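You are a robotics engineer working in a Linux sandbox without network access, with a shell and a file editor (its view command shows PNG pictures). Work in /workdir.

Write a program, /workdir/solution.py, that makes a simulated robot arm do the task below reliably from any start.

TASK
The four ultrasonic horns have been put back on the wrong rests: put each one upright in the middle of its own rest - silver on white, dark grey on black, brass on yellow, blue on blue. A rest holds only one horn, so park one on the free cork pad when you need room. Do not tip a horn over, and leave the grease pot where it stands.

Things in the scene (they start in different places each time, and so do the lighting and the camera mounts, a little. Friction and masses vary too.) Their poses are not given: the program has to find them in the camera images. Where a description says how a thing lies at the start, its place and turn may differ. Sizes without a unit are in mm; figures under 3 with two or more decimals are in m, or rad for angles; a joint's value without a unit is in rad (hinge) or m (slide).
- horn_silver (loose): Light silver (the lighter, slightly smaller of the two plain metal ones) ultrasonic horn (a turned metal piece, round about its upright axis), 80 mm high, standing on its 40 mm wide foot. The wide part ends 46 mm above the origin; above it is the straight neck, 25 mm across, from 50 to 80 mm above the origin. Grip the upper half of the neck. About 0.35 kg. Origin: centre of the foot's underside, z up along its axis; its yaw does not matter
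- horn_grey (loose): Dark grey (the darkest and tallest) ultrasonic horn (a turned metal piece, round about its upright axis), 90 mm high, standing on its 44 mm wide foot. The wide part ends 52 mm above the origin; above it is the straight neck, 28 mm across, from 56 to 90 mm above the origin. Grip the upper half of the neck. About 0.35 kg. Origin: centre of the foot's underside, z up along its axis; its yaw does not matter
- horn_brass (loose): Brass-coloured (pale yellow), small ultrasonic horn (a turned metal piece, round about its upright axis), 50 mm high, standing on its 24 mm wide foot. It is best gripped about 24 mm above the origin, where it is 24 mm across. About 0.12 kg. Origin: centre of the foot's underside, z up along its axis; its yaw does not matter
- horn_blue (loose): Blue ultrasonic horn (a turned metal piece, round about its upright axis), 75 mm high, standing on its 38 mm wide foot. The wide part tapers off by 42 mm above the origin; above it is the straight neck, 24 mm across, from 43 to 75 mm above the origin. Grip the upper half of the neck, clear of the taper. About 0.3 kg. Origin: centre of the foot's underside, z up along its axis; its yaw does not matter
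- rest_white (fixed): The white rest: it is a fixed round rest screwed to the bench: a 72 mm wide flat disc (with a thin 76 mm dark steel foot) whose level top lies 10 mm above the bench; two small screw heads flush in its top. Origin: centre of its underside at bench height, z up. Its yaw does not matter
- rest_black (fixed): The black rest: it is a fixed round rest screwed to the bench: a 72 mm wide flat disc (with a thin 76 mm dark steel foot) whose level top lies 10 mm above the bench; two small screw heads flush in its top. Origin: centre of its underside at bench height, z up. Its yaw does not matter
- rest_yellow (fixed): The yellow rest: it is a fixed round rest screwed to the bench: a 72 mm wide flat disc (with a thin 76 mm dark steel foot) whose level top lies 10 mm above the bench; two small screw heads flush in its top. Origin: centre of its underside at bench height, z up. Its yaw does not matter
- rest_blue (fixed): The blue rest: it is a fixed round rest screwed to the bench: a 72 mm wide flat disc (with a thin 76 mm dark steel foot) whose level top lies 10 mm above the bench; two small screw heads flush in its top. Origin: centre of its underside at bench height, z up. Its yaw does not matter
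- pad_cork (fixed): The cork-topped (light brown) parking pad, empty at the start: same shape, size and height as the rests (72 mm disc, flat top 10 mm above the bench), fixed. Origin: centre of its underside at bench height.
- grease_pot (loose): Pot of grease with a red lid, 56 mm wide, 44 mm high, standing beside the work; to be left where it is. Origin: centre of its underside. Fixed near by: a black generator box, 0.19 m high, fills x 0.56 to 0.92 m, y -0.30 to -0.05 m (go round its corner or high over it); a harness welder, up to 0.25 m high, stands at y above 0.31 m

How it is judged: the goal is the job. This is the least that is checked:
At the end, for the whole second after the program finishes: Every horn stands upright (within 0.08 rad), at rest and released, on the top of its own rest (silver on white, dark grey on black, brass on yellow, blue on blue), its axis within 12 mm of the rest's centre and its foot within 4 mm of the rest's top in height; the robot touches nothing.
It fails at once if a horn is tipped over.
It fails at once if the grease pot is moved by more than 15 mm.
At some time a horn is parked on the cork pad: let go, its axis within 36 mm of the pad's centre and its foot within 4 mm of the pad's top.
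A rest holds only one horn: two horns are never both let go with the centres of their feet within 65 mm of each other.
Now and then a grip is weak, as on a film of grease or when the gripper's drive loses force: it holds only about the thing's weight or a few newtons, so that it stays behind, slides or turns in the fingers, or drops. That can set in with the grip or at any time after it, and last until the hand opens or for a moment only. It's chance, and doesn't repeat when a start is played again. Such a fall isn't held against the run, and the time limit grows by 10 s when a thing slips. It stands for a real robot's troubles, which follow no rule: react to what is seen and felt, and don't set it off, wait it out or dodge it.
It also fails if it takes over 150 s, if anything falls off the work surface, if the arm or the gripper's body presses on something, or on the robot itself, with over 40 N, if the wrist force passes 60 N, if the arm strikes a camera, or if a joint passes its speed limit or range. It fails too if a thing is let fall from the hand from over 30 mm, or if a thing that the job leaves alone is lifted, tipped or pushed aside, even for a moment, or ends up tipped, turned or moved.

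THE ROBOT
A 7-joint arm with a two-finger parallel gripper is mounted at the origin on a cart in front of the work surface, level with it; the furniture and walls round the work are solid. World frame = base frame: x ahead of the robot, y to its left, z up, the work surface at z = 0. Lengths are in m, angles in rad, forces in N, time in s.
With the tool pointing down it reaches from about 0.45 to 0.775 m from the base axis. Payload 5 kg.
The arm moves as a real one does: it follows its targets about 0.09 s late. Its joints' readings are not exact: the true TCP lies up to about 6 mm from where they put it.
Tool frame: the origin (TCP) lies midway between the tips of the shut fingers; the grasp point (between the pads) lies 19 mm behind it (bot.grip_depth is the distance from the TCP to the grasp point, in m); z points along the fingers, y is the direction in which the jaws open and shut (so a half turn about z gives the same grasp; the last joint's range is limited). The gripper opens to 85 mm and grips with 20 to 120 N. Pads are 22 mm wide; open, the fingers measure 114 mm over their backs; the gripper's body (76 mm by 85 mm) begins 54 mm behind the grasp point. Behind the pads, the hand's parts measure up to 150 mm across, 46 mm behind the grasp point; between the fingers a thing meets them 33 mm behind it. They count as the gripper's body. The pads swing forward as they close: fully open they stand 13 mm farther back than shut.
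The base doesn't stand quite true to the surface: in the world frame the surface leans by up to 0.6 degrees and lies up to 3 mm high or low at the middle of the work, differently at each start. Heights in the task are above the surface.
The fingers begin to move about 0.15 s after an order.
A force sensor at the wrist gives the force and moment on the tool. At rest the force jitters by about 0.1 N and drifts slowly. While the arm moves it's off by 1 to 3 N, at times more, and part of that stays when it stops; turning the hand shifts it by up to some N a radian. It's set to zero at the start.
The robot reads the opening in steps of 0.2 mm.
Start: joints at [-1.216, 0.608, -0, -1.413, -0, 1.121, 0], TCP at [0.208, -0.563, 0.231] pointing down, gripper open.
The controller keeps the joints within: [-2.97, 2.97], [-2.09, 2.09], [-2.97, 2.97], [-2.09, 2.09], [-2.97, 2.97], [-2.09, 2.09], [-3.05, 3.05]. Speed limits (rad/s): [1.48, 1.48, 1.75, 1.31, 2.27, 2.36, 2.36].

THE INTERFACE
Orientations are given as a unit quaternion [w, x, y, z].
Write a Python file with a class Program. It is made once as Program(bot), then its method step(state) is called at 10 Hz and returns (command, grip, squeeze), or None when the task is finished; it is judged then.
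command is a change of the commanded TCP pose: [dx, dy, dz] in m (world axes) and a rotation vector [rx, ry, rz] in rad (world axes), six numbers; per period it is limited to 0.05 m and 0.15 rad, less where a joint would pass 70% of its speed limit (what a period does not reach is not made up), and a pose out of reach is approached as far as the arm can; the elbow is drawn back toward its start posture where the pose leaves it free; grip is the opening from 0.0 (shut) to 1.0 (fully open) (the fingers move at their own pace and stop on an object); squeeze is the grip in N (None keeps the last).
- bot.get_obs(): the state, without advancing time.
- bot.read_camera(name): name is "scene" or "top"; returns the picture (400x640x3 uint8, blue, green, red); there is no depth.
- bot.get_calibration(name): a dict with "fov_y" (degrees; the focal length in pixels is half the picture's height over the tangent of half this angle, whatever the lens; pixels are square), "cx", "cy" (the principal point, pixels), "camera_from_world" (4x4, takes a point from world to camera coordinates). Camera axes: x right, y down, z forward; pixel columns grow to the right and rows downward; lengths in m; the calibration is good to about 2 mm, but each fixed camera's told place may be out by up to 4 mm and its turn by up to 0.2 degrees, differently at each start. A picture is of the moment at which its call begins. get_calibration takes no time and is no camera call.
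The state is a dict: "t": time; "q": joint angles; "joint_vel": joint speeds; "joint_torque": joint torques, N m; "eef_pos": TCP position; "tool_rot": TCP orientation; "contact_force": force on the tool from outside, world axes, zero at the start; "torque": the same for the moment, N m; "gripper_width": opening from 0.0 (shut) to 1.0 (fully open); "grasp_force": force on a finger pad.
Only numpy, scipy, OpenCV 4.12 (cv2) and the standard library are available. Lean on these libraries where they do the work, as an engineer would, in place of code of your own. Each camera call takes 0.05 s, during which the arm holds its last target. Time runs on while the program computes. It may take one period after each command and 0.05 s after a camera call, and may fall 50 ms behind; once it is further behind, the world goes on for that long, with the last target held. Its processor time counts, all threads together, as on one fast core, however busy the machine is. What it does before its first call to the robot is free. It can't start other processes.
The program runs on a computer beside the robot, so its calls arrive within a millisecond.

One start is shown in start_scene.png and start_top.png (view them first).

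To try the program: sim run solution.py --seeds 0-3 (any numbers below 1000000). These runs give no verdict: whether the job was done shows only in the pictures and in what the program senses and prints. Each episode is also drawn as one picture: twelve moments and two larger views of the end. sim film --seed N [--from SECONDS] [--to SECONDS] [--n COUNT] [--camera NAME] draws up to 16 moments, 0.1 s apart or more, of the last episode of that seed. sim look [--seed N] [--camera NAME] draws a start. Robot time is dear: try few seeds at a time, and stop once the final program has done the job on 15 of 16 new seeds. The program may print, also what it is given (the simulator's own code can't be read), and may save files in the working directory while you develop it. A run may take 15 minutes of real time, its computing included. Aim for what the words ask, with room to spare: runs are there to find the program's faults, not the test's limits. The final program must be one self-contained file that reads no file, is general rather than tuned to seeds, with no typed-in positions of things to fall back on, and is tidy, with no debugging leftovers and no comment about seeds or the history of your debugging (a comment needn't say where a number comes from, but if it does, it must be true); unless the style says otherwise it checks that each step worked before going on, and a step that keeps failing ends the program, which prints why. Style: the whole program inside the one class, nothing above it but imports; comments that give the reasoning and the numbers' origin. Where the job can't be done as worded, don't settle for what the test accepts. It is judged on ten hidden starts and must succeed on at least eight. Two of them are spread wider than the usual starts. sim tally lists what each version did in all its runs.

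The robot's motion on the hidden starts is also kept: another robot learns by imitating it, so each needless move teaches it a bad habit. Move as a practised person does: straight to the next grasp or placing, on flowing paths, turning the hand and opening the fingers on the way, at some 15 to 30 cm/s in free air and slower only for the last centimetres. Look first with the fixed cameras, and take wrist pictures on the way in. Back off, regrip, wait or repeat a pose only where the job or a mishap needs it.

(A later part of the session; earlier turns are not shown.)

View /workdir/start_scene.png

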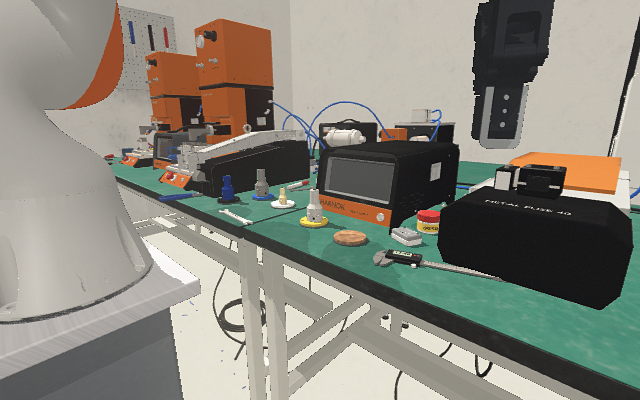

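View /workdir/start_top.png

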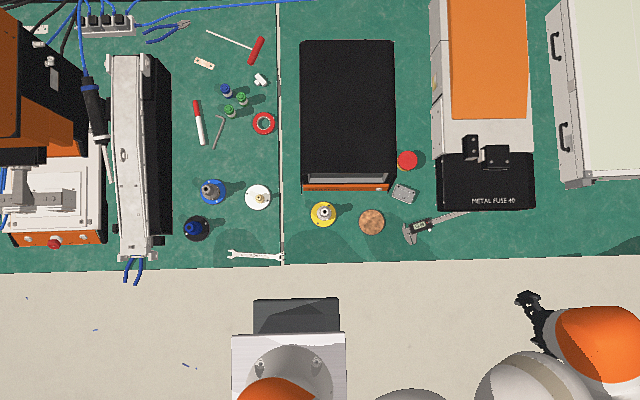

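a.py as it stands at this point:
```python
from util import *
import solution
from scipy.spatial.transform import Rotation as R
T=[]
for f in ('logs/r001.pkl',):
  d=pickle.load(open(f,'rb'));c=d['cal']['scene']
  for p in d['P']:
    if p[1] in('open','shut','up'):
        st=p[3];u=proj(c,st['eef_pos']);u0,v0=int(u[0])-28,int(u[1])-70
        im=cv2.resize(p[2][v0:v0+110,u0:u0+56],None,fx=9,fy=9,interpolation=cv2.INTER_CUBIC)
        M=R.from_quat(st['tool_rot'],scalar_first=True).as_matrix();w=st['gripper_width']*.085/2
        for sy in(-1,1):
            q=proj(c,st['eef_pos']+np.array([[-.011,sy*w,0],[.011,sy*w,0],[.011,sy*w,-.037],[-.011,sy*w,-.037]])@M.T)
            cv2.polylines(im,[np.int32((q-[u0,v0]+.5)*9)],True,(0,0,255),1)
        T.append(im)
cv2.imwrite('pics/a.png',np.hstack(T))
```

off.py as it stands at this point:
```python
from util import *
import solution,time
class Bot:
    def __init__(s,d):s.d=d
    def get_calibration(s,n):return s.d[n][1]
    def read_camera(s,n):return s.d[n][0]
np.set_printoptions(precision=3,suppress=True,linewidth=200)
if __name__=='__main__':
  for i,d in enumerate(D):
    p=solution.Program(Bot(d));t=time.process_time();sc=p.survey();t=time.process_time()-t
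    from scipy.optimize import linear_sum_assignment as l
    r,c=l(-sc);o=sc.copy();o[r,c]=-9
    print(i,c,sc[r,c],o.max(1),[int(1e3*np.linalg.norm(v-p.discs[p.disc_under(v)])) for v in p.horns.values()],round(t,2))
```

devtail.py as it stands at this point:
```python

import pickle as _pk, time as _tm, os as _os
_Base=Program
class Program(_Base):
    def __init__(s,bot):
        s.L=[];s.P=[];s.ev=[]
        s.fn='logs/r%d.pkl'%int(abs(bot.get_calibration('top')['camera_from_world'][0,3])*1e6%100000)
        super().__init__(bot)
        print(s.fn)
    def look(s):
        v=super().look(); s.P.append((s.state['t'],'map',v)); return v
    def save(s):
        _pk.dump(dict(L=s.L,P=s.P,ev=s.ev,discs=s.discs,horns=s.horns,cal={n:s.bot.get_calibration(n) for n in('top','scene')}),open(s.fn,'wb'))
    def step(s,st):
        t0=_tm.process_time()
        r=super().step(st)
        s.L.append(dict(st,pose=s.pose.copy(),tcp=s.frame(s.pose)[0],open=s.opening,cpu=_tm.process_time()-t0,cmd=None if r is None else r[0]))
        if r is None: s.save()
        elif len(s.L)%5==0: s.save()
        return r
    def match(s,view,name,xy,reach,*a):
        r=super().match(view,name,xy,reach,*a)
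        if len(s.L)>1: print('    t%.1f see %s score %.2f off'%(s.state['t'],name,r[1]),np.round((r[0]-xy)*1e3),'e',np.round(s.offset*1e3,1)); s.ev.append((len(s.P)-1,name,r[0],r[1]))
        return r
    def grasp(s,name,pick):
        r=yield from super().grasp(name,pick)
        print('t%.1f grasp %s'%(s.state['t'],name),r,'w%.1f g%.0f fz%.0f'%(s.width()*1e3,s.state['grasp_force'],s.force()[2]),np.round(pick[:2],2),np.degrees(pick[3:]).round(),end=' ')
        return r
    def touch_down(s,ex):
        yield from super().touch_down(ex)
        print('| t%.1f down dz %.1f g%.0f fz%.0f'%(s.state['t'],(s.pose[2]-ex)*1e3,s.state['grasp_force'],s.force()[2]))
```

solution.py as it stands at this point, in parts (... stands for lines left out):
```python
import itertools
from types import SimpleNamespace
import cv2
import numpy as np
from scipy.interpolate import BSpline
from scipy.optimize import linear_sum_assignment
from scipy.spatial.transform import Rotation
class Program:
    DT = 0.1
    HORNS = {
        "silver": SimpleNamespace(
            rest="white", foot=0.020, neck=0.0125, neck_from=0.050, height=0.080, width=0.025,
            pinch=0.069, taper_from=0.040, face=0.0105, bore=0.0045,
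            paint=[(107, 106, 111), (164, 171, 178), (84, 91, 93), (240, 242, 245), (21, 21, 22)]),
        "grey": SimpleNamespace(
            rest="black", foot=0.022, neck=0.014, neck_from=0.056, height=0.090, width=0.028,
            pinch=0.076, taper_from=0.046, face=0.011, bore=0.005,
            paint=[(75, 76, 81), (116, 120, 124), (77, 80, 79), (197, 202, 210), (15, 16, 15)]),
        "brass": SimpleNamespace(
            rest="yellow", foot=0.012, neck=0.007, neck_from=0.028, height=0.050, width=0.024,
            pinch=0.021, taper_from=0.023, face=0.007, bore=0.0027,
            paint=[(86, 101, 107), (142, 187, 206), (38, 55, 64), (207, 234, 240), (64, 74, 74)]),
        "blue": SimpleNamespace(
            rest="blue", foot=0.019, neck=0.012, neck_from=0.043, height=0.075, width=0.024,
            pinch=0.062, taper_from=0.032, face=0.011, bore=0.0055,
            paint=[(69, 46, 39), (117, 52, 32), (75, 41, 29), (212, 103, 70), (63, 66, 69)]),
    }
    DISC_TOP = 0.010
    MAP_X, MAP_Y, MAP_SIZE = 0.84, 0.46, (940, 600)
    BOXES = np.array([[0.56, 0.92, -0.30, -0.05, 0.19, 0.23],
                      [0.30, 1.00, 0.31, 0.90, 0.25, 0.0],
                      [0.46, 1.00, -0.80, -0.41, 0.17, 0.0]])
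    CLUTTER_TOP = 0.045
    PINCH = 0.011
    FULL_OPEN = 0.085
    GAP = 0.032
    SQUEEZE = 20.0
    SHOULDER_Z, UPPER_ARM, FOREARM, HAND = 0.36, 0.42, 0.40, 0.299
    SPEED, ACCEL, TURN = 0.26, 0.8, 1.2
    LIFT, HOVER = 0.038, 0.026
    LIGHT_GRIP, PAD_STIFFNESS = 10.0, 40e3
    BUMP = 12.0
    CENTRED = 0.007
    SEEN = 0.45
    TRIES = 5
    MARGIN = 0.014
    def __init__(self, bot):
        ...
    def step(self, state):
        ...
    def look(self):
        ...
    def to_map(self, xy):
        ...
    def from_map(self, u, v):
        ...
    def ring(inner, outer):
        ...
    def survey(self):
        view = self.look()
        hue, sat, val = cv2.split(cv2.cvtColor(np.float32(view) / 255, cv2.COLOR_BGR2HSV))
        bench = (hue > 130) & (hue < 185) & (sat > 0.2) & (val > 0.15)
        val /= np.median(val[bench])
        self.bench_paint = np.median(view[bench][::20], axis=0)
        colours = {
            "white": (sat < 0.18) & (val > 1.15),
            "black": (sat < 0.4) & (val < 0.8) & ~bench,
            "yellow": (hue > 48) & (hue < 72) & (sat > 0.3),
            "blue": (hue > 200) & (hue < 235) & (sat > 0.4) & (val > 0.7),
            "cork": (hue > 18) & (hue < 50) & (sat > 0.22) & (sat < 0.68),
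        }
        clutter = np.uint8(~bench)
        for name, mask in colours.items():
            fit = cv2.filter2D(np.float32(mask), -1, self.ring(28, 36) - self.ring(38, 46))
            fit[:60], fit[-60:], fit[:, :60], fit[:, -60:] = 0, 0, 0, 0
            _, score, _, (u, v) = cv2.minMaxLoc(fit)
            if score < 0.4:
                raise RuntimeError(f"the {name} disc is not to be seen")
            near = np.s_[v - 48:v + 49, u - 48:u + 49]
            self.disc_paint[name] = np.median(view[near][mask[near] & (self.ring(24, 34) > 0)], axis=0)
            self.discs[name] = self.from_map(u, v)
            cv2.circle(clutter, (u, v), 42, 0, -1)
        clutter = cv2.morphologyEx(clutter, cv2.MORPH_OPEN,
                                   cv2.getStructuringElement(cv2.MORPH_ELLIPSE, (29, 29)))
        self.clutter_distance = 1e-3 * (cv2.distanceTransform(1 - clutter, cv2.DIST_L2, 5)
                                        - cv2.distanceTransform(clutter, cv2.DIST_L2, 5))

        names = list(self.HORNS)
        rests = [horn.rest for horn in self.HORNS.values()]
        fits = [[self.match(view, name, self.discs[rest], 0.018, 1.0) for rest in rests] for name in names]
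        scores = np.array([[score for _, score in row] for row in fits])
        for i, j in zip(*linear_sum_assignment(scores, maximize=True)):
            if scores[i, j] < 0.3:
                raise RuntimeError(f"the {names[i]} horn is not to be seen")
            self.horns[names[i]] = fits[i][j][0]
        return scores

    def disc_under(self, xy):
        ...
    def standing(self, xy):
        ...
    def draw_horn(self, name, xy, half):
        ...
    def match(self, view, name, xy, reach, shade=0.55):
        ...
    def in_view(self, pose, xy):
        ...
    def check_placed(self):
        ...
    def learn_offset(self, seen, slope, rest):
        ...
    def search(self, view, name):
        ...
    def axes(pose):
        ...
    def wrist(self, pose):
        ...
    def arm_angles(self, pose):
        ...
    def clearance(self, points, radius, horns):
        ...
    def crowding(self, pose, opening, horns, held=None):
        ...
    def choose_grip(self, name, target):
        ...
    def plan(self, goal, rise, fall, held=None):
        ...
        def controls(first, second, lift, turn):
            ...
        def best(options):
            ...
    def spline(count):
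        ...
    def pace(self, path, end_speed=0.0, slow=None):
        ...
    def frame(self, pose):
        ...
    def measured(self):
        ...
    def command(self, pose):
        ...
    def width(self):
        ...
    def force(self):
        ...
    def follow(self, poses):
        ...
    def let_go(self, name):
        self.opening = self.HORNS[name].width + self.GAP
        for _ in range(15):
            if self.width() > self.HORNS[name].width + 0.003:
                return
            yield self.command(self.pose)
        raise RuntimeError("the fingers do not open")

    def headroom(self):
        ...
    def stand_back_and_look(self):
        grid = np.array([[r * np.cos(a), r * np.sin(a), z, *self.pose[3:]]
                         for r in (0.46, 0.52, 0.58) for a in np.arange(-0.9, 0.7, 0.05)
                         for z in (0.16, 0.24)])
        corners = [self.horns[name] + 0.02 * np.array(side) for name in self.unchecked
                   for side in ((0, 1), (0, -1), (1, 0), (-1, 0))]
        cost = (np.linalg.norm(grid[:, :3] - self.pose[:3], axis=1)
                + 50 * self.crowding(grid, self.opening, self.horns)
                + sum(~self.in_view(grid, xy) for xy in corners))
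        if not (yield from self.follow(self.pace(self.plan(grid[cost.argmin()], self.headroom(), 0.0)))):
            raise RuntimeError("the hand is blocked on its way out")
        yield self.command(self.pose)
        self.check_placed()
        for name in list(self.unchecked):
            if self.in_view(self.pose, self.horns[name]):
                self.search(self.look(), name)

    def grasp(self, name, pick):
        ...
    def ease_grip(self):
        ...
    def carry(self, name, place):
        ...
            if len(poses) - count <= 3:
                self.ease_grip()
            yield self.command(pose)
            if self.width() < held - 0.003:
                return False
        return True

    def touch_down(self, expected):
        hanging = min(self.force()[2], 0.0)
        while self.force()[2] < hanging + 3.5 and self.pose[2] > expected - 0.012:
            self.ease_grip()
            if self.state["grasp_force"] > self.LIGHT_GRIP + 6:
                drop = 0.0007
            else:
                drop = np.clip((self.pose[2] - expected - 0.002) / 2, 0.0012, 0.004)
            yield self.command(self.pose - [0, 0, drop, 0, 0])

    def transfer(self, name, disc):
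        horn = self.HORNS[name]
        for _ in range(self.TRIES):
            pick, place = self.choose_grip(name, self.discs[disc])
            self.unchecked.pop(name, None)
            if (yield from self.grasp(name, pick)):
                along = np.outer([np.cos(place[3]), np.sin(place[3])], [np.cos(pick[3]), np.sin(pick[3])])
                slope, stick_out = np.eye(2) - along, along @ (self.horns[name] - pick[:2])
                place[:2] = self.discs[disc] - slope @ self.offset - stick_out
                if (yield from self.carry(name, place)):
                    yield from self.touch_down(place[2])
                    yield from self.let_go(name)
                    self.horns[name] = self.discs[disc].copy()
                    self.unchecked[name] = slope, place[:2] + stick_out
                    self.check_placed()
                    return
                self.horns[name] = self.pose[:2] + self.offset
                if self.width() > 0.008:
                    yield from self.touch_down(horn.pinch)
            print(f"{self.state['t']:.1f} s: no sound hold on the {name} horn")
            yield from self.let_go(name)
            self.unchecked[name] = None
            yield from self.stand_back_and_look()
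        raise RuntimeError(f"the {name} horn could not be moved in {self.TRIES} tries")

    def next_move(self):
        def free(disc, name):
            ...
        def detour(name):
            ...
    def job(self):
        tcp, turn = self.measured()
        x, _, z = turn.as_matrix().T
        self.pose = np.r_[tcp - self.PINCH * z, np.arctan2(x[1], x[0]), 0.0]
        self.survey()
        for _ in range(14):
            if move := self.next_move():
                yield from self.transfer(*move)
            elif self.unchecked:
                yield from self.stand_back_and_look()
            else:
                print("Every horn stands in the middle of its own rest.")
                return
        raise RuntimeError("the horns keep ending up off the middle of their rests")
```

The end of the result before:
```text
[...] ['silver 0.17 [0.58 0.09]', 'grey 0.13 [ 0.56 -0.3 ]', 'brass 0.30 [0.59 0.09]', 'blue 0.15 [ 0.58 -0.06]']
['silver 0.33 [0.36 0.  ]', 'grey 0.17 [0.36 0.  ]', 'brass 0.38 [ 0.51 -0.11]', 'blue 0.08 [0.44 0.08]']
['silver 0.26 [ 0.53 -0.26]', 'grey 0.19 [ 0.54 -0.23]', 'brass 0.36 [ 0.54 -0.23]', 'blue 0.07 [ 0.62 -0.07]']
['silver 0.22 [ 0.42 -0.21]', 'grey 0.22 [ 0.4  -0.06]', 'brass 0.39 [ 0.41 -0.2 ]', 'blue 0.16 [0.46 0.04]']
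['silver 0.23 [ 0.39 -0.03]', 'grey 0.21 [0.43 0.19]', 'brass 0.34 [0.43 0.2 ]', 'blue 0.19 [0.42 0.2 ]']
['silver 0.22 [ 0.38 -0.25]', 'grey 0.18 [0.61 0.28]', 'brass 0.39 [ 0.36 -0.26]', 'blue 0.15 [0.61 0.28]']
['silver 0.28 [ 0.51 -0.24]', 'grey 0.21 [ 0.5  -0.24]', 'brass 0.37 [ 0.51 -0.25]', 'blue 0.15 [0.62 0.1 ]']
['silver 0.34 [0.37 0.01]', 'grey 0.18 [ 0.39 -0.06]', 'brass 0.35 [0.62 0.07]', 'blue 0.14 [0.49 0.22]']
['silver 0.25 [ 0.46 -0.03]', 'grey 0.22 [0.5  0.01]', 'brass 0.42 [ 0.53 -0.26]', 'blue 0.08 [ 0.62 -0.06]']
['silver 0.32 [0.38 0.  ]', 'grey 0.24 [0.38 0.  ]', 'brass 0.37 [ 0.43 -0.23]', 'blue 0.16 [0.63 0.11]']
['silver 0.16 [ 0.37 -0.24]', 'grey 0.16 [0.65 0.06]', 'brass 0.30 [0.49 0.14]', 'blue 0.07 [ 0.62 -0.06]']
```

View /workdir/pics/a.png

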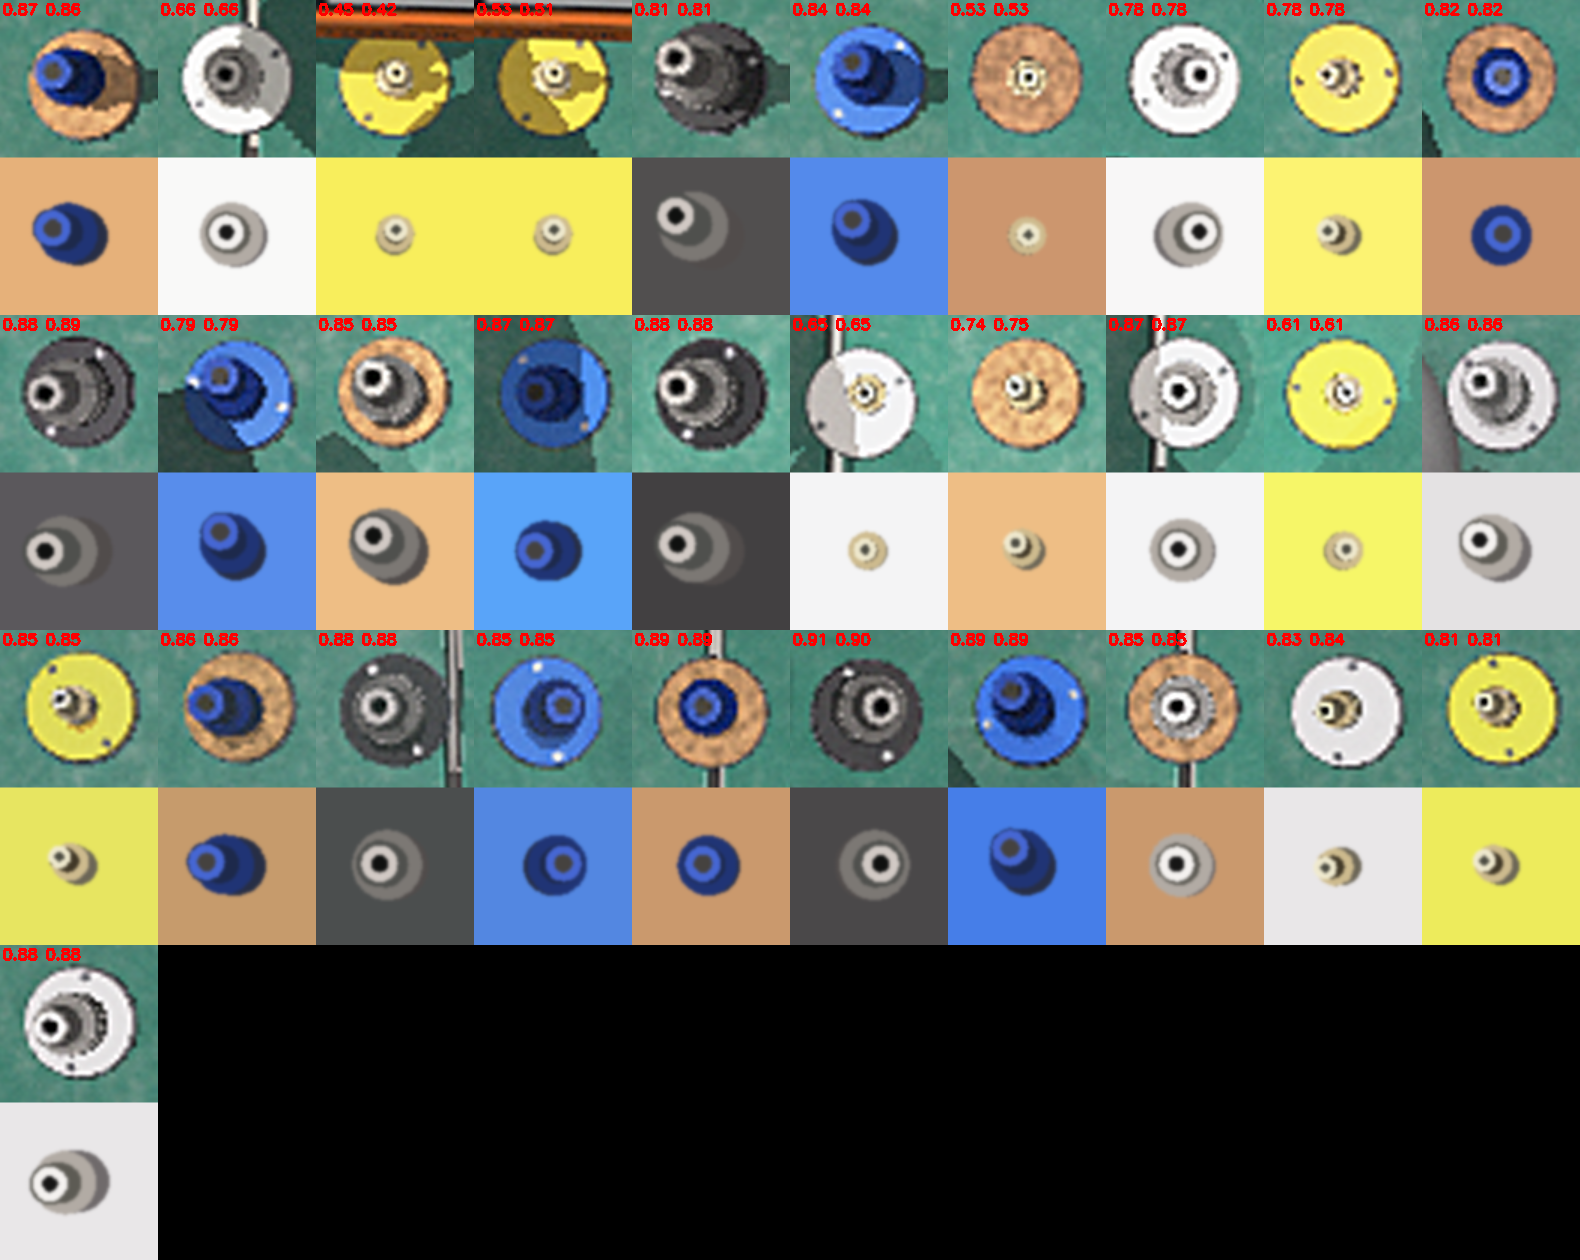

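```bash
cd /workdir; cat > solution.py <<'E'
from types import SimpleNamespace

import cv2
import numpy as np
from scipy.interpolate import BSpline
from scipy.optimize import linear_sum_assignment
from scipy.spatial.transform import Rotation


class Program:
    """Puts each ultrasonic horn on its own rest, parking one on the cork pad to make room.

    The top camera finds the discs and the horns. Each horn is gripped from above, carried low
    on a smooth path and set down by touch. The fingers check every grip; the camera checks every
    placing as soon as the arm is out of its way.

    A pose is (x, y, z, yaw, tilt) of the pinch point in the arm's own coordinates. The tilt is
    about the jaws' axis, so the pads stay flat on an upright horn. Lengths are in m.
    """

    DT = 0.1

    # Radii (foot, neck), heights and gripped widths are the task's, except for the brass horn's
    # neck, which is estimated from pictures. `pinch` is the height of the pinch point above the
    # foot: it leaves the fingertips 8 to 10 mm above the taper (brass: above the rest), as room
    # for the height errors of bench and arm. The rest describes the look from above and was
    # fitted to top-camera pictures: `paint` is the BGR colour of the wide part's side, the taper,
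    # the neck's side, the top face and the bore in that face.
    HORNS = {
        "silver": SimpleNamespace(
            rest="white", foot=0.020, neck=0.0125, neck_from=0.050, height=0.080, width=0.025,
            pinch=0.069, taper_from=0.040, face=0.0105, bore=0.0045,
            paint=[(107, 106, 111), (164, 171, 178), (84, 91, 93), (240, 242, 245), (21, 21, 22)]),
        "grey": SimpleNamespace(
            rest="black", foot=0.022, neck=0.014, neck_from=0.056, height=0.090, width=0.028,
            pinch=0.076, taper_from=0.046, face=0.011, bore=0.005,
            paint=[(75, 76, 81), (116, 120, 124), (77, 80, 79), (197, 202, 210), (15, 16, 15)]),
        "brass": SimpleNamespace(
            rest="yellow", foot=0.012, neck=0.008, neck_from=0.028, height=0.050, width=0.024,
            pinch=0.021, taper_from=0.023, face=0.007, bore=0.0027,
            paint=[(86, 101, 107), (142, 187, 206), (38, 55, 64), (207, 234, 240), (64, 74, 74)]),
        "blue": SimpleNamespace(
            rest="blue", foot=0.019, neck=0.012, neck_from=0.043, height=0.075, width=0.024,
            pinch=0.062, taper_from=0.032, face=0.011, bore=0.0055,
            paint=[(69, 46, 39), (117, 52, 32), (75, 41, 29), (212, 103, 70), (63, 66, 69)]),
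    }
    DISC_TOP, DISC_RADIUS = 0.010, 0.038

    # Top pictures are rectified to a map of the discs' top plane at 1 mm a pixel. This is its far
    # left corner and its size; it covers the part of the bench that the arm reaches.
    MAP_X, MAP_Y, MAP_SIZE = 0.84, 0.46, (940, 600)

    # Fixed machines as x0, x1, y0, y1, top, and how far the front leans back per unit of height.
    # The generator's box and the welder's side are the task's. The lean (13 degrees) was felt with
    # the hand, and the machine right of the generator was estimated from pictures.
    MACHINES = [(0.56, 0.92, -0.30, -0.05, 0.19, 0.23),
                (0.30, 1.00, 0.31, 0.90, 0.25, 0.0),
                (0.46, 1.00, -0.80, -0.41, 0.17, 0.0)]
    CLUTTER_TOP = 0.045  # small things on the bench are taken to be as high as the grease pot
    MARGIN = 0.014       # room kept round the hand: camera (8 mm) and arm (6 mm) errors together

    # KUKA iiwa link lengths; HAND (wrist centre to TCP) makes them agree with the start pose.
    SHOULDER_Z, UPPER_ARM, FOREARM, HAND = 0.36, 0.42, 0.40, 0.299
    SPEED, ACCEL, TURN_RATE = 0.26, 0.8, 1.2

    PINCH = 0.011      # pinch point behind the TCP: the middle of the 22 mm of neck that is held
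    FULL_OPEN = 0.085
    GAP = 0.032        # opening beyond the horn's width: 16 mm a side, more than MARGIN
    SQUEEZE = 20.0     # the least there is; with the measured friction (about 1) it holds 40 N
    BUMP = 15.0        # well above a horn's weight (3.5 N) plus the sensor's error in motion (3 N)

    # The lift is longer than the length of neck held, so that a horn that stays behind is out
    # of the fingers before they move sideways, and is not dragged over.
    LIFT = 0.038
    CENTRED = 0.007    # a horn further than this from its rest's centre is placed again
    TRIES = 5

    def __init__(self, bot):
        self.bot = bot
        cal = bot.get_calibration("top")
        focal = 200 / np.tan(np.radians(cal["fov_y"]) / 2)  # the picture is 400 pixels high
        lens = np.array([[focal, 0, cal["cx"]], [0, focal, cal["cy"]], [0, 0, 1]])
        camera_from_world = np.array(cal["camera_from_world"])
        world_from_map = np.array([[0, -1e-3, self.MAP_X], [-1e-3, 0, self.MAP_Y],
                                   [0, 0, self.DISC_TOP], [0, 0, 1]])
        self.picture_from_map = lens @ camera_from_world[:3] @ world_from_map
        self.eye = np.linalg.inv(camera_from_world)[:3, 3]

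        self.discs, self.disc_paint, self.horns = {}, {}, {}
        self.unchecked = {}  # horns not seen since they were let go, with their placing's model
        # Where the camera would see the hand, less where the arm says it is; and its covariance.
        self.offset, self.offset_spread = np.zeros(2), 0.004 ** 2 * np.eye(2)
        self.pose = np.zeros(5)
        self.opening = self.FULL_OPEN
        self.eased_at = 0.0
        self.script = self.job()

    def step(self, state):
        self.state = state
        try:
            return next(self.script, None)
        except RuntimeError as why:
            print("Stopped:", why)
            return None

    # ---------------------------------------------------------------------------- the job

    def job(self):
        self.read_pose()
        self.survey()
        for _ in range(14):  # six moves at most, and as many again for checks and corrections
            _, move = self.schedule(self.horns, self.pose[:2])
            if move:
                yield from self.transfer(*move)
            elif self.unchecked:
                yield from self.stand_back_and_look()
            else:
                print("Every horn stands in the middle of its own rest.")
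                return
        raise RuntimeError("the horns keep ending up off the middle of their rests")

    def schedule(self, horns, hand):
        """The cost of the cheapest order of moves from this arrangement, and its first move."""
        def free(disc, name):
            # Two horns must never stand within 65 mm of each other.
            return all(np.linalg.norm(xy - self.discs[disc]) > 0.07
                       for other, xy in horns.items() if other != name)

        wrong = [name for name, xy in horns.items()
                 if np.linalg.norm(xy - self.discs[self.HORNS[name].rest]) > self.CENTRED]
        if not wrong:
            return 0.0, None
        moves = ([(name, self.HORNS[name].rest) for name in wrong if free(self.HORNS[name].rest, name)]
                 or [(name, "cork") for name in wrong
                     if free("cork", name) and self.disc_under(horns[name]) != "cork"])
        if not moves:
            raise RuntimeError("no rest is free, and neither is the cork pad")
        options = []
        for name, disc in moves:
            start, goal = horns[name], self.discs[disc]
            line = np.linspace(start, goal, 30)
            # A carry with a horn in its way has to go round or over, so it counts double.
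            blocked = any(np.linalg.norm(line - xy, axis=1).min() < 0.05
                          for other, xy in horns.items() if other != name)
            cost = np.linalg.norm(start - hand) + (1 + blocked) * np.linalg.norm(goal - start)
            options.append((cost + self.schedule({**horns, name: goal}, goal)[0], (name, disc)))
        return min(options)

    def transfer(self, name, disc):
        """Move one horn onto a disc, and go after it again if the grip fails on the way."""
        horn = self.HORNS[name]
        regrip = False
        for _ in range(self.TRIES):
            self.unchecked.pop(name, None)
            self.opening = horn.width + self.GAP
            if not regrip:
                pick, place = self.choose_grip(name, self.discs[disc])
                # Come straight down from where the fingertips are 24 mm above the horn.
                path = self.plan(pick, self.headroom(), horn.height - horn.pinch + 0.035)
            else:
                path = np.linspace(self.pose, pick, 40)
            gripped = yield from self.grasp(name, path)

            if gripped and self.state["grasp_force"] > self.SQUEEZE / 2:
                # The jaws centre the horn across them, but along the pads it stays where it was
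                # gripped. So it will be seen to land at slope @ offset + stick_out + place.
                along = np.outer(self.heading(place), self.heading(pick))
                slope, stick_out = np.eye(2) - along, along @ (self.horns[name] - self.pose[:2])
                place[:2] = self.discs[disc] - slope @ self.offset - stick_out
                if (yield from self.carry(name, place)) and (yield from self.touch_down(place[2])):
                    yield from self.let_go(name)
                    self.horns[name] = self.discs[disc]
                    self.unchecked[name] = slope, stick_out + place[:2]
                    self.check_placed()
                    return

            print(f"{self.state['t']:.1f} s: no sound hold on the {name} horn")
            stayed = gripped and self.hand_over(pick)
            if gripped and not stayed:
                self.horns[name] = self.pose[:2] + self.offset
            elif stayed and self.holding():
                yield from self.follow(self.pace(np.linspace(self.pose, np.r_[pick[:2], self.pose[2:]], 20)))
                yield from self.touch_down(pick[2])
            yield from self.let_go(name)
            # A horn that stayed behind is right below the hand; any other has to be looked for.
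            regrip = stayed and not regrip
            if not regrip:
                self.unchecked[name] = None
                yield from self.stand_back_and_look()
                if np.linalg.norm(self.horns[name] - self.discs[disc]) <= self.CENTRED:
                    return
        raise RuntimeError(f"the {name} horn could not be moved in {self.TRIES} tries")

    def grasp(self, name, path):
        """Follow the path and close the fingers; whether they then hold something of the right width."""
        horn = self.HORNS[name]
        poses = self.pace(path, last_stretch=(0.015, 0.08))
        if not (yield from self.follow(poses[:-1])):
            return False
        self.opening = 0.0  # the fingers start 0.15 s late: by then the arm has arrived
        yield self.command(poses[-1])
        self.check_placed()
        for _ in range(10):
            before = self.width()
            yield self.command(self.pose)
            if before < horn.width + self.GAP / 2 and abs(before - self.width()) < 0.0005:
                break
        self.read_pose()
        # The pads give, so a sound grip reads 1 to 3.5 mm less than the horn's width.
        return -0.005 < self.width() - horn.width < 0.003

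    def carry(self, name, place):
        """Bring the held horn over its place; False if it stays behind or is lost."""
        start = self.pose
        rise, spare = self.LIFT, 0.02  # the spare height allows for a slide that went unfelt
        for _ in range(self.TRIES):
            held = self.width()
            self.opening = 0.0
            path = self.plan(place + [0, 0, spare, 0, 0], rise, 0.01, held=name)
            if (yield from self.follow(self.pace(path, end_speed=0.04), held)):
                return True
            self.opening = 0.0
            for _ in range(2):
                yield self.command(self.pose)
            if not self.holding() or self.hand_over(start):
                return False
            # It is still in the fingers but may hang lower by as much as its neck: go on higher up.
            print(f"{self.state['t']:.1f} s: the {name} horn has shifted in the fingers")
            rise, spare = 0.025, 0.045
        raise RuntimeError(f"the {name} horn cannot be carried to its place")

    def ease_grip(self):
        """Relax the grip towards 10 N for setting down, and tell whether it is light enough.

        Arm and rest are stiff (25 N/mm measured) and a full grip does not slide below 50 N, so
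        2 mm of overshoot would come near the wrist's limit. A light grip still holds five times
        the weight, and slides at 20 to 30 N.
        """
        excess = self.state["grasp_force"] - 10.0
        # The pads shed at most 50 N per mm of opening, so these steps do not overshoot; each one
        # is given the 0.4 s that it can take to show in the force.
        due = self.state["t"] > self.eased_at + 0.45
        if due and (excess > 2 or (self.opening and excess < -4)):
            self.opening = (self.opening or self.width()) + excess / 50e3
            self.eased_at = self.state["t"]
        return excess < 8

    def touch_down(self, expected):
        """Lower the horn until it is felt to stand; False if it is gone or meets nothing."""
        hanging = min(self.force()[2], 0.0)
        while self.force()[2] < hanging + 3.5:
            # The bench's lean and the arm's error stay within 12 mm between two rests.
            if not self.holding() or self.pose[2] < expected - 0.012:
                return False
            # 4 cm/s, slowing to 1.2 cm/s where the rest is due; a crawl while the grip is firm.
            drop = np.clip((self.pose[2] - expected - 0.002) / 2, 0.0012, 0.004)
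            yield self.command(self.pose - [0, 0, drop if self.ease_grip() else 0.0008, 0, 0])
        return True

    def let_go(self, name):
        self.opening = self.HORNS[name].width + self.GAP
        for _ in range(15):
            if self.width() > self.HORNS[name].width + 0.003:
                return
            yield self.command(self.pose)
        raise RuntimeError("the fingers do not open")

    def stand_back_and_look(self):
        """Withdraw to the nearest pose that shows the camera the unchecked horns, and find them."""
        poses = np.array([[radius * np.cos(angle), radius * np.sin(angle), z, *self.pose[3:]]
                          for radius in (0.46, 0.52, 0.58) for angle in np.arange(-0.9, 0.7, 0.05)
                          for z in (0.16, 0.24)])
        # A horn that fell can be some centimetres from where it left the hand.
        spots = [self.horns[name] + (0.015 if placing else 0.06) * np.array(side)
                 for name, placing in self.unchecked.items()
                 for side in ((0, 0), (0, 1), (0, -1), (1, 0), (-1, 0))]
        cost = (np.linalg.norm(poses[:, :3] - self.pose[:3], axis=1)
                + 50 * self.crowding(poses, self.opening, self.horns)
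                + sum(~self.in_view(poses, xy) for xy in spots))
        path = self.plan(poses[cost.argmin()], self.headroom(), 0.0)
        if not (yield from self.follow(self.pace(path))):
            raise RuntimeError("the hand is blocked on its way out")
        yield self.command(self.pose)
        self.check_placed()
        for name in list(self.unchecked):
            if self.in_view(self.pose, self.horns[name]):
                self.search(name)

    # ----------------------------------------------------------------- moving and feeling

    def width(self):
        return self.state["gripper_width"] * self.FULL_OPEN

    def force(self):
        return np.array(self.state["contact_force"])

    def holding(self):
        # The thinnest thing to hold is the brass horn's neck, which reads 15 mm.
        return self.width() > 0.008 and self.state["grasp_force"] > 0.2

    def hand_over(self, pose):
        """Whether open fingers coming straight down would still straddle a horn gripped at this pose."""
        return np.linalg.norm(self.pose[:2] - pose[:2]) < self.GAP / 2

    def read_pose(self):
        """Take the pose from the arm at rest, so that summed commands cannot drift from it."""
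        x, _, z = Rotation.from_quat(self.state["tool_rot"], scalar_first=True).as_matrix().T
        yaw = np.unwrap([self.pose[3], np.arctan2(x[1], x[0])])[1]
        self.pose = np.r_[self.state["eef_pos"] - self.PINCH * z, yaw, np.arcsin(x[2])]

    def frame(self, pose):
        """The TCP's position and orientation."""
        x, y, z = self.axes(pose)
        return pose[:3] + self.PINCH * z, Rotation.from_matrix(np.stack([x, y, z], -1))

    def command(self, pose):
        (old_tcp, old_turn), (tcp, turn) = self.frame(self.pose), self.frame(pose)
        self.pose = np.array(pose)
        change = np.r_[tcp - old_tcp, (turn * old_turn.inv()).as_rotvec()]
        return change, self.opening / self.FULL_OPEN, self.SQUEEZE

    def follow(self, poses, held=None):
        """Move along the poses. False after a bump, or if the fingers close in on a load of width `held`."""
        trail = [self.pose] * 3
        for count, pose in enumerate(poses):
            if held and len(poses) - count <= 3:  # takes effect as the hand arrives
                self.ease_grip()
            before = np.linalg.norm(self.force())
            yield self.command(pose)
            trail.append(pose)
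            if np.linalg.norm(self.force()) > max(self.BUMP, before):
                for earlier in trail[-3], trail[-4]:
                    yield self.command(earlier)
                return False
            if held and self.width() < held - 0.0015:
                return False
        return True

    # --------------------------------------------------------------------------- planning

    @staticmethod
    def heading(pose):
        """The level direction along the pads."""
        return np.array([np.cos(pose[3]), np.sin(pose[3])])

    @staticmethod
    def axes(pose):
        """The tool's x, y and z axes, for one pose or an array of them."""
        cy, sy = np.cos(pose[..., 3]), np.sin(pose[..., 3])
        ct, st = np.cos(pose[..., 4]), np.sin(pose[..., 4])
        return (np.stack([cy * ct, sy * ct, st], -1), np.stack([sy, -cy, 0 * cy], -1),
                np.stack([cy * st, sy * st, -ct], -1))

    def wrist(self, pose):
        """The wrist's centre, measured from the shoulder."""
        return pose[..., :3] - (self.HAND - self.PINCH) * self.axes(pose)[2] - [0, 0, self.SHOULDER_Z]

    def arm_angles(self, pose):
        """Base, shoulder and elbow angles with the elbow up, close to how the controller keeps it."""
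        wrist = self.wrist(pose)
        a, b, d = self.UPPER_ARM, self.FOREARM, np.linalg.norm(wrist, axis=-1)
        elbow = np.arccos(np.clip((d * d - a * a - b * b) / (2 * a * b), -1, 1))
        shoulder = np.arccos(wrist[..., 2] / d) - np.arctan2(b * np.sin(elbow), a + b * np.cos(elbow))
        return np.stack([np.arctan2(wrist[..., 1], wrist[..., 0]), shoulder, elbow], -1)

    def headroom(self):
        """How far the open hand must rise to put its tips 22 mm above any horn that it is at."""
        tops = [self.standing(xy)[2] + self.HORNS[name].height for name, xy in self.horns.items()
                if np.linalg.norm(xy - self.pose[:2]) < 0.05]
        return max([0.0] + [top + 0.022 + self.PINCH - self.pose[2] for top in tops])

    def clearance(self, centres, radius, horns):
        """The room between level discs and the clutter, the machines and the named horns."""
        xy, z = centres[..., :2] + self.offset, centres[..., 2]
        x, y = xy[..., 0], xy[..., 1]
        u, v = self.to_map(xy)
        room = np.maximum(self.clutter_distance[v, u] - radius, z - self.CLUTTER_TOP)
        for x0, x1, y0, y1, top, lean in self.MACHINES:
            dx, dy = np.maximum(x0 + lean * z - x, x - x1), np.maximum(y0 - y, y - y1)
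            aside = np.hypot(dx.clip(0), dy.clip(0)) + np.maximum(dx, dy).clip(None, 0)
            room = np.minimum(room, np.maximum(aside - radius, z - top))
        for name in horns:
            horn, foot = self.HORNS[name], self.standing(self.horns[name])
            aside = np.hypot(x - foot[0], y - foot[1]) - radius
            room = np.minimum(room, np.maximum(aside - horn.foot, z - foot[2] - horn.neck_from))
            room = np.minimum(room, np.maximum(aside - horn.neck, z - foot[2] - horn.height))
        return room

    def crowding(self, poses, opening, horns, held=None):
        """How far each pose falls short of the room wanted round the hand, its load and the joints."""
        # The hand as discs (tool x, tool y, distance behind the pinch point, radius) that follow
        # the task's measures: tips, fingers and knuckles, then the body's corners, then the wrist.
        finger = opening / 2 + 0.007
        parts = [(0, side * y, back, radius) for side in (-1, 1) for y, back, radius in
                 [(finger, -self.PINCH, 0.009), (finger + 0.006, 0.02, 0.013), (0.058, 0.048, 0.018)]]
        parts += [(x, y, back, 0.011)
                  for x in (-0.028, 0.028) for y in (-0.032, 0.032) for back in (0.06, 0.11)]
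        parts = np.array(parts + [(0, 0, 0.075, 0.038), (0, 0, 0.15, 0.048), (0, 0, 0.22, 0.068)])
        x, y, z = self.axes(poses)
        centres = poses[..., None, :3] + parts[:, :3] @ np.stack([x, y, -z], -2)
        short = self.MARGIN - self.clearance(centres, parts[:, 3], horns).min(-1)
        if held:
            # The load gets more room than the hand, most of all below, as it may slide down.
            horn = self.HORNS[held]
            foot = poses[..., :3] - [0, 0, horn.pinch + 0.008]
            short = np.maximum(short, 0.02 - self.clearance(foot, horn.foot, horns))
        # The elbow's limit is at 0.412 from shoulder to wrist, full stretch at 0.82, and the last
        # joint's limit at 3.05 rad.
        wrist = self.wrist(poses)
        reach = np.linalg.norm(wrist, axis=-1)
        twist = np.abs(poses[..., 3] - np.arctan2(wrist[..., 1], wrist[..., 0]))
        return (short.clip(0) + (0.425 - reach).clip(0) + (reach - 0.78).clip(0)
                + 0.1 * (twist - 2.7).clip(0))

    def choose_grip(self, name, target):
        """The poses for picking and placing that have room with the least turning and tilting.

        A horn is round, so the yaw is free at both ends. The tilt must be the same at both; it
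        leans the hand's body away from a machine that stands close to a rest.
        """
        horn = self.HORNS[name]
        others = self.horns.keys() - {name}
        yaws = np.radians(np.arange(-180, 181, 10))
        tilts = np.radians([0, 5, -5, 10, -10, 15, -15, 20, -20])
        ends, costs = [], []
        for xy in self.horns[name], target:
            poses = np.zeros((len(tilts), len(yaws), 5))
            poses[..., :3] = self.standing(xy) + [*-self.offset, horn.pinch]
            poses[..., 3], poses[..., 4] = yaws, tilts[:, None]
            way_in = poses + np.outer([0, 0.03, 0.06], [0, 0, 1, 0, 0])[:, None, None]
            ends.append(poses)
            costs.append((self.crowding(way_in, horn.width + self.GAP, others).max(0) / 0.003) ** 2)
        # Being 3 mm short of room costs as much as 11 degrees of tilt or 80 degrees of turn.
        cost = (costs[0][:, :, None] + costs[1][:, None, :] + 5 * np.abs(tilts)[:, None, None]
                + 0.5 * (yaws[:, None] - self.pose[3]) ** 2 + 0.5 * (yaws[:, None] - yaws) ** 2)
        tilt, first, second = np.unravel_index(cost.argmin(), cost.shape)
        return ends[0][tilt, first], ends[1][tilt, second]

    def plan(self, goal, rise, fall, held=None):
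        """A smooth path that leaves straight up by `rise` and comes straight down by `fall`.

        It is the shortest clear one of a family of splines that bend sideways, arch upwards and
        turn the hand early or late.
        """
        start, up = self.pose, np.array([0, 0, 1, 0, 0])
        horns = self.horns.keys() - {held}
        chord = goal - start
        length = np.linalg.norm(chord[:2])
        # Sideways bends go up to about a third of the way's length, and at least to 9 cm.
        side = np.array([-chord[1], chord[0]]) / max(length, 1e-6) * 0.12 * np.clip(length, 0.25, 0.5)
        low = max(start[2] + rise, goal[2] + fall)
        knots = np.r_[0, 0, 0, np.linspace(0, 1, 6), 1, 1, 1]

        def controls(first, second, arch, delay):
            out, back = start + rise * up, goal + fall * up
            vias = []
            for bend, share in (first, 1 / 3), (second, 2 / 3):
                via = out + share * (back - out)
                via[:2] += bend * side
                via[2] = max(via[2], min(low, 0.12)) + arch  # 0.12 clears the tallest horn
                via[3:] = start[3:] + chord[3:] * np.clip(share - delay, 0, 1)
                vias.append(via)
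            return [start, start + 0.75 * rise * up, out + (rise > 0) * arch * up, *vias,
                    back + arch * up, goal + 0.75 * fall * up, goal]

        def sample(options, count):
            basis = BSpline.design_matrix(np.linspace(0, 1, count), knots, 3).toarray()
            return basis @ np.array([controls(*option) for option in options])

        def best(options):
            paths = sample(options, 36)
            steps = np.linalg.norm(np.diff(paths[..., :3], axis=1), axis=-1)
            opening = self.HORNS[held].width if held else self.opening
            toll = 1 + (self.crowding(paths[:, 1:], opening, horns, held) / 0.003) ** 2
            if held:  # round rather than over: a horn that falls only a little way stays upright
                toll += 10 * (paths[:, 1:, 2] - low).clip(0)
            cost = (steps * toll).sum(1) + [0.02 * abs(option[3]) for option in options]
            return options[cost.argmin()]

        shape = best([(first, second, arch, 0) for first in range(-3, 4) for second in range(-3, 4)
                      if abs(first - second) < 3 for arch in (0, 0.03, 0.06, 0.09)])[:3]
        return sample([best([(*shape, delay / 3) for delay in (0, -1, 1, -2, 2)])], 240)[0]

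    def pace(self, path, end_speed=0.0, last_stretch=(0.0, 0.0)):
        """One pose a period along the path, at the best speed that the limits allow.

        `last_stretch` is a length before the end and the speed to keep to on it.
        """
        delta = np.diff(path, axis=0)
        ds = np.linalg.norm(delta * [1, 1, 1, 0.05, 0.05], axis=1) + 1e-9  # 1 rad counts as 5 cm
        s = np.r_[0, np.cumsum(ds)]
        curvature = np.linalg.norm(np.gradient(delta[:, :3] / ds[:, None], axis=0), axis=1) / ds
        # The controller cuts a command short at 70% of a joint's speed limit, so stay at 58%.
        joints = np.diff(self.arm_angles(path), axis=0)
        turn = np.maximum(np.linalg.norm(delta[:, 3:], axis=1), np.abs(delta[:, 3] - joints[:, 0]))
        least_time = np.max([ds / self.SPEED, ds * np.sqrt(curvature / self.ACCEL), turn / self.TURN_RATE,
                             (np.abs(joints) / (0.58 * np.array([1.48, 1.48, 1.31]))).max(1)], axis=0)
        limit = ds / least_time
        limit = np.where(s[-1] - s[1:] < last_stretch[0], np.minimum(limit, last_stretch[1]), limit)
        # Speeding up and braking: the squared speed changes by at most 2 * ACCEL per metre.
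        squared, ramp = np.r_[0, limit[1:], end_speed] ** 2, 2 * self.ACCEL * s
        squared = np.minimum(np.minimum.accumulate(squared - ramp) + ramp,
                             np.minimum.accumulate((squared + ramp)[::-1])[::-1] - ramp)
        speed = np.sqrt(squared.clip(0))
        times = np.r_[0, np.cumsum(2 * ds / (speed[1:] + speed[:-1] + 1e-9))]
        ticks = np.linspace(0, times[-1], int(np.ceil(times[-1] / self.DT)) + 1)[1:]
        return np.stack([np.interp(ticks, times, column) for column in path.T], -1)

    # ----------------------------------------------------------------------------- seeing

    def look(self):
        return cv2.warpPerspective(self.bot.read_camera("top"), self.picture_from_map, self.MAP_SIZE,
                                   flags=cv2.INTER_CUBIC | cv2.WARP_INVERSE_MAP)

    def to_map(self, xy):
        u = np.clip(np.rint((self.MAP_Y - xy[..., 1]) * 1e3), 0, self.MAP_SIZE[0] - 1).astype(int)
        v = np.clip(np.rint((self.MAP_X - xy[..., 0]) * 1e3), 0, self.MAP_SIZE[1] - 1).astype(int)
        return u, v

    def from_map(self, u, v):
        return np.array([self.MAP_X - v * 1e-3, self.MAP_Y - u * 1e-3])

    def disc_under(self, xy):
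        return next((name for name, centre in self.discs.items()
                     if np.linalg.norm(xy - centre) < self.DISC_RADIUS), None)

    def standing(self, xy):
        """The foot of a horn that stands at xy, on a disc or on the bench."""
        return np.append(xy, self.DISC_TOP if self.disc_under(xy) else 0.0)

    @staticmethod
    def ring(inner, outer):
        """A kernel that averages over a ring, radii in map pixels."""
        radius = np.hypot(*np.mgrid[-48:49, -48:49])
        kernel = np.float32((radius >= inner) & (radius < outer))
        return kernel / kernel.sum()

    def survey(self):
        """Find the discs, the clutter to steer round, and which horn stands where."""
        view = self.look()
        hue, sat, val = cv2.split(cv2.cvtColor(np.float32(view) / 255, cv2.COLOR_BGR2HSV))
        bench = (hue > 125) & (hue < 190) & (sat > 0.2) & (val > 0.15)
        self.bench_paint = np.median(view[bench][::20], axis=0)
        val /= np.median(val[bench])  # brightness against the green mat follows the lighting
        # Wide bands round the colours measured in pictures: hues of 58 (yellow), 216 (blue) and
        # 25 to 42 (cork), brightnesses of 1.5 to 1.8 (white) and 0.4 to 0.65 (black).
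        colours = {
            "blue": (hue > 195) & (hue < 240) & (sat > 0.35) & (val > 0.7),
            "yellow": (hue > 48) & (hue < 75) & (sat > 0.3),
            "white": (sat < 0.2) & (val > 1.15),
            "cork": (hue > 15) & (hue < 56) & (sat > 0.2) & (sat < 0.7),
            "black": (sat < 0.4) & (val < 0.85) & ~bench,
        }
        clutter = np.uint8(~bench)
        unclaimed = np.pad(np.ones(np.subtract(bench.shape, 120), np.float32), 60)
        for name, mask in colours.items():
            # A disc shows its colour just inside its 36 mm radius, round any horn, and not just
            # outside. That scores 0.6 even partly under the generator's front, other things 0.45.
            fit = cv2.filter2D(np.float32(mask), -1, self.ring(28, 36) - self.ring(38, 46))
            _, score, _, (u, v) = cv2.minMaxLoc(fit * unclaimed)
            if score < 0.45:
                raise RuntimeError(f"the {name} disc is not to be seen")
            near = np.s_[v - 48:v + 49, u - 48:u + 49]
            self.disc_paint[name] = np.median(view[near][mask[near] & (self.ring(24, 36) > 0)], axis=0)
            self.discs[name] = self.from_map(u, v)
            cv2.circle(unclaimed, (u, v), 60, 0, -1)
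            cv2.circle(clutter, (u, v), 42, 0, -1)
        # What is under 29 mm wide (the seam, the spanner) lies flat, well below a carried horn.
        clutter = cv2.morphologyEx(clutter, cv2.MORPH_OPEN,
                                   cv2.getStructuringElement(cv2.MORPH_ELLIPSE, (29, 29)))
        self.clutter_distance = 1e-3 * (cv2.distanceTransform(1 - clutter, cv2.DIST_L2, 5)
                                        - cv2.distanceTransform(clutter, cv2.DIST_L2, 5))

        # Each rest holds one horn, so take the best one-to-one pairing. No allowance is made for
        # shadow here, as brightness is what tells silver from grey.
        names = list(self.HORNS)
        fits = [[self.match(view, name, self.discs[horn.rest], 0.02, shade=1.0)
                 for horn in self.HORNS.values()] for name in names]
        scores = np.array([[score for _, score in row] for row in fits])
        for i, j in zip(*linear_sum_assignment(scores, maximize=True)):
            if scores[i, j] < 0.3:
                raise RuntimeError(f"the {names[i]} horn is not to be seen on any rest")
            self.horns[names[i]] = fits[i][j][0]

    def draw_horn(self, name, xy, half):
        """A map patch centred on xy with the horn standing there, and its mask with a 2 mm rim."""
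        horn, foot = self.HORNS[name], self.standing(xy)
        picture = np.empty((2 * half + 1, 2 * half + 1, 3), np.uint8)
        picture[:] = self.disc_paint.get(self.disc_under(xy), self.bench_paint)
        mask = np.zeros(picture.shape[:2], np.uint8)
        profile = [(0, horn.foot), (horn.taper_from, horn.foot), (horn.neck_from, horn.neck),
                   (horn.height, horn.neck)]
        slices = [(z, radius, paint) for low, high, paint in zip(profile, profile[1:], horn.paint)
                  for z, radius in np.linspace(low, high, 10)]
        slices += [(horn.height, horn.face, horn.paint[3]), (horn.height, horn.bore, horn.paint[4])]
        for z, radius, paint in slices:
            # A higher slice looks larger and further out from below the camera. The circles are
            # drawn in sixteenths of a pixel.
            scale = (self.eye[2] - self.DISC_TOP) / (self.eye[2] - foot[2] - z)
            shift = (self.eye[:2] - xy)[::-1] * (scale - 1) * 1e3
            centre = tuple(np.rint((half + shift) * 16).astype(int))
            cv2.circle(picture, centre, round(radius * scale * 16e3), paint, -1, shift=4)
            cv2.circle(mask, centre, round((radius * scale + 0.002) * 16e3), 1, -1, shift=4)
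        return cv2.GaussianBlur(picture, (0, 0), 1.0), mask

    def match(self, view, name, xy, reach, shade=0.55):
        """Where within `reach` of xy the horn stands, and a score (about 0.8 for a good match).

        The score is the correlation with the horn's drawing less the difference in mean colour.
        The drawing may be dimmed down to `shade`, as it is by the arm's shadow.
        """
        half, span = 52, round(reach * 1e3)
        picture, mask = self.draw_horn(name, xy, half)
        u, v = self.to_map(xy)
        patch = cv2.getRectSubPix(view, (2 * (half + span) + 1,) * 2, (float(u), float(v)))
        shape = cv2.matchTemplate(patch, picture, cv2.TM_CCOEFF_NORMED, mask=mask)
        seen = cv2.filter2D(np.float32(patch), -1, np.float32(mask) / mask.sum())[half:-half, half:-half]
        drawn = picture[mask > 0].mean(axis=0)
        light = np.clip(seen @ drawn / (drawn @ drawn), shade, 1.0)
        fit = (np.nan_to_num(shape, posinf=0, neginf=0)
               - np.linalg.norm(seen - light[..., None] * drawn, axis=2) / 255)
        for other in self.horns.keys() - {name}:  # silver and grey must not be taken for each other
            other_u, other_v = self.to_map(self.horns[other])
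            cv2.circle(fit, (int(other_u - u + span), int(other_v - v + span)), 30, -1, -1)
        _, score, _, (du, dv) = cv2.minMaxLoc(fit)
        return self.from_map(u + du - span, v + dv - span), score

    def in_view(self, pose, xy):
        """Whether the top camera sees past forearm and hand (80 mm in radius) to a horn at xy."""
        base, shoulder, _ = np.moveaxis(self.arm_angles(pose), -1, 0)
        elbow = self.UPPER_ARM * np.stack([np.sin(shoulder) * np.cos(base),
                                           np.sin(shoulder) * np.sin(base), np.cos(shoulder)], -1)
        elbow, wrist = elbow + [0, 0, self.SHOULDER_Z], self.wrist(pose) + [0, 0, self.SHOULDER_Z]
        arm = np.concatenate([np.linspace(elbow, wrist, 8), np.linspace(wrist, pose[..., :3], 5)])
        sight = np.append(xy, 0.05) - self.eye
        miss = np.linalg.norm(np.cross(arm - self.eye, sight), axis=-1) / np.linalg.norm(sight)
        return miss.min(0) > 0.08 + 0.035

    def check_placed(self):
        """Measure where the placed horns that are now in view stand. Called while the arm is still."""
        due = [name for name, placing in self.unchecked.items()
               if placing and self.in_view(self.pose, self.horns[name])]
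        view = self.look() if due else None
        for name in due:
            xy, score = self.match(view, name, self.horns[name], 0.018)
            if score > 0.4:  # in patchy shadow the small brass horn scores as little as 0.45
                self.horns[name] = xy
                self.learn_offset(xy, *self.unchecked.pop(name))

    def learn_offset(self, seen, slope, base):
        """Kalman update from a horn that should be seen at slope @ offset + base, within 2 mm."""
        spread = slope @ self.offset_spread @ slope.T + 0.002 ** 2 * np.eye(2)
        surprise = seen - slope @ self.offset - base
        if surprise @ np.linalg.solve(spread, surprise) > 12:  # 3.5 sigma: it moved in the fingers
            return
        gain = self.offset_spread @ slope.T @ np.linalg.inv(spread)
        self.offset = self.offset + gain @ surprise
        self.offset_spread = (np.eye(2) - gain @ slope) @ self.offset_spread
        for name, placing in self.unchecked.items():
            if placing:
                self.horns[name] = placing[0] @ self.offset + placing[1]

    def search(self, name):
        """Find a horn that went astray. It looks different from place to place, so go by tiles."""
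        view = self.look()
        tiles = [self.match(view, name, self.horns[name] + [dx, dy], 0.05)
                 for dx in (-0.1, 0, 0.1) for dy in (-0.1, 0, 0.1)]
        xy, score = self.match(view, name, max(tiles, key=lambda tile: tile[1])[0], 0.01)
        if score < 0.45:  # the tools on the bench score up to 0.42
            raise RuntimeError(f"the {name} horn is not to be seen upright near where it left the hand")
        self.horns[name] = xy
        del self.unchecked[name]
E
python3 - <<'E'
s=open('/workdir/devtail.py').read()
s=s.replace("def grasp(s,name,pick):","def grasp(s,name,path):\n        pick=path[-1]").replace("super().grasp(name,pick)","super().grasp(name,path)")
s=s.replace("        yield from super().touch_down(ex)","        r=yield from super().touch_down(ex)").replace("s.force()[2]))\n","s.force()[2]),r)\n        return r\n") if 0 else s
a=s.index("    def touch_down")
s=s[:a]+'''    def touch_down(s,ex):
        r=yield from super().touch_down(ex)
        print('| t%.1f down %s dz %.1f g%.0f fz%.0f'%(s.state['t'],r,(s.pose[2]-ex)*1e3,s.state['grasp_force'],s.force()[2]))
        return r
'''
s=s.replace("reach,*a)","reach,*a,**k)").replace("if len(s.L)>1:","if len(s.L)>1 and reach<.04:")
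open('/workdir/devtail.py','w').write(s)
E
cat > rob.py <<'E'
from off import *
import copy
# lighting robustness, and scores on empty discs
ref=[]
for d in D:
    p=solution.Program(Bot(d));p.survey();ref.append(p)
print('empty cork',[round(max(p.match(p.look(),n,p.discs['cork'],.018)[1] for n in p.HORNS),2) for p in ref])
for g,gam in [((.6,)*3,1),((.75,)*3,1),((1.25,)*3,1),((.88,1,1.1),1),((1.1,1,.88),1),((1,1,1),1.4),((1,1,1),.75)]:
    o=[]
    for d,r in zip(D,ref):
        e=dict(d);e['top']=(np.uint8(((d['top'][0]/255.)**gam*g).clip(0,1)*255),d['top'][1]);p=solution.Program(Bot(e))
        try: p.survey();o.append(round(1e3*max([np.linalg.norm(p.horns[n]-r.horns[n]) for n in p.horns]+[np.linalg.norm(p.discs[n]-r.discs[n]) for n in p.discs])))
        except RuntimeError as w:o.append(str(w)[4:16])
    print(g,gam,o)
E
python3 rob.py
```

```text
empty cork [0.15, 0.21, 0.18, 0.12, 0.02, 0.06, 0.16, 0.15, 0.01, -0.01, 0.12, 0.13, -0.0, 0.28, 0.08, 0.09]
(0.6, 0.6, 0.6) 1 [1, 1, 1, 'brass horn i', 0, 'brass horn i', 1, 1, 1, 0, 'brass horn i', 'brass horn i', 1, 0, 'brass horn i', 1]
(0.75, 0.75, 0.75) 1 [0, 0, 1, 1, 0, 1, 1, 0, 1, 0, 1, 0, 1, 0, 0, 1]
(1.25, 1.25, 1.25) 1 [1, 1, 1, 1, 'cork disc is', 1, 0, 1, 1, 0, 1, 0, 1, 1, 0, 1]
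(0.88, 1, 1.1) 1 [1, 1, 1, 1, 1, 1, 1, 1, 1, 1, 1, 1, 1, 1, 1, 1]
(1.1, 1, 0.88) 1 [1, 1, 1, 1, 1, 1, 1, 1, 1, 2, 1, 1, 1, 1, 1, 'yellow disc ']
(1, 1, 1) 1.4 [0, 1, 1, 1, 1, 1, 0, 1, 1, 1, 1, 1, 1, 0, 1, 1]
(1, 1, 1) 0.75 [1, 0, 1, 0, 0, 1, 0, 0, 1, 0, 0, 1, 1, 0, 0, 1]
```

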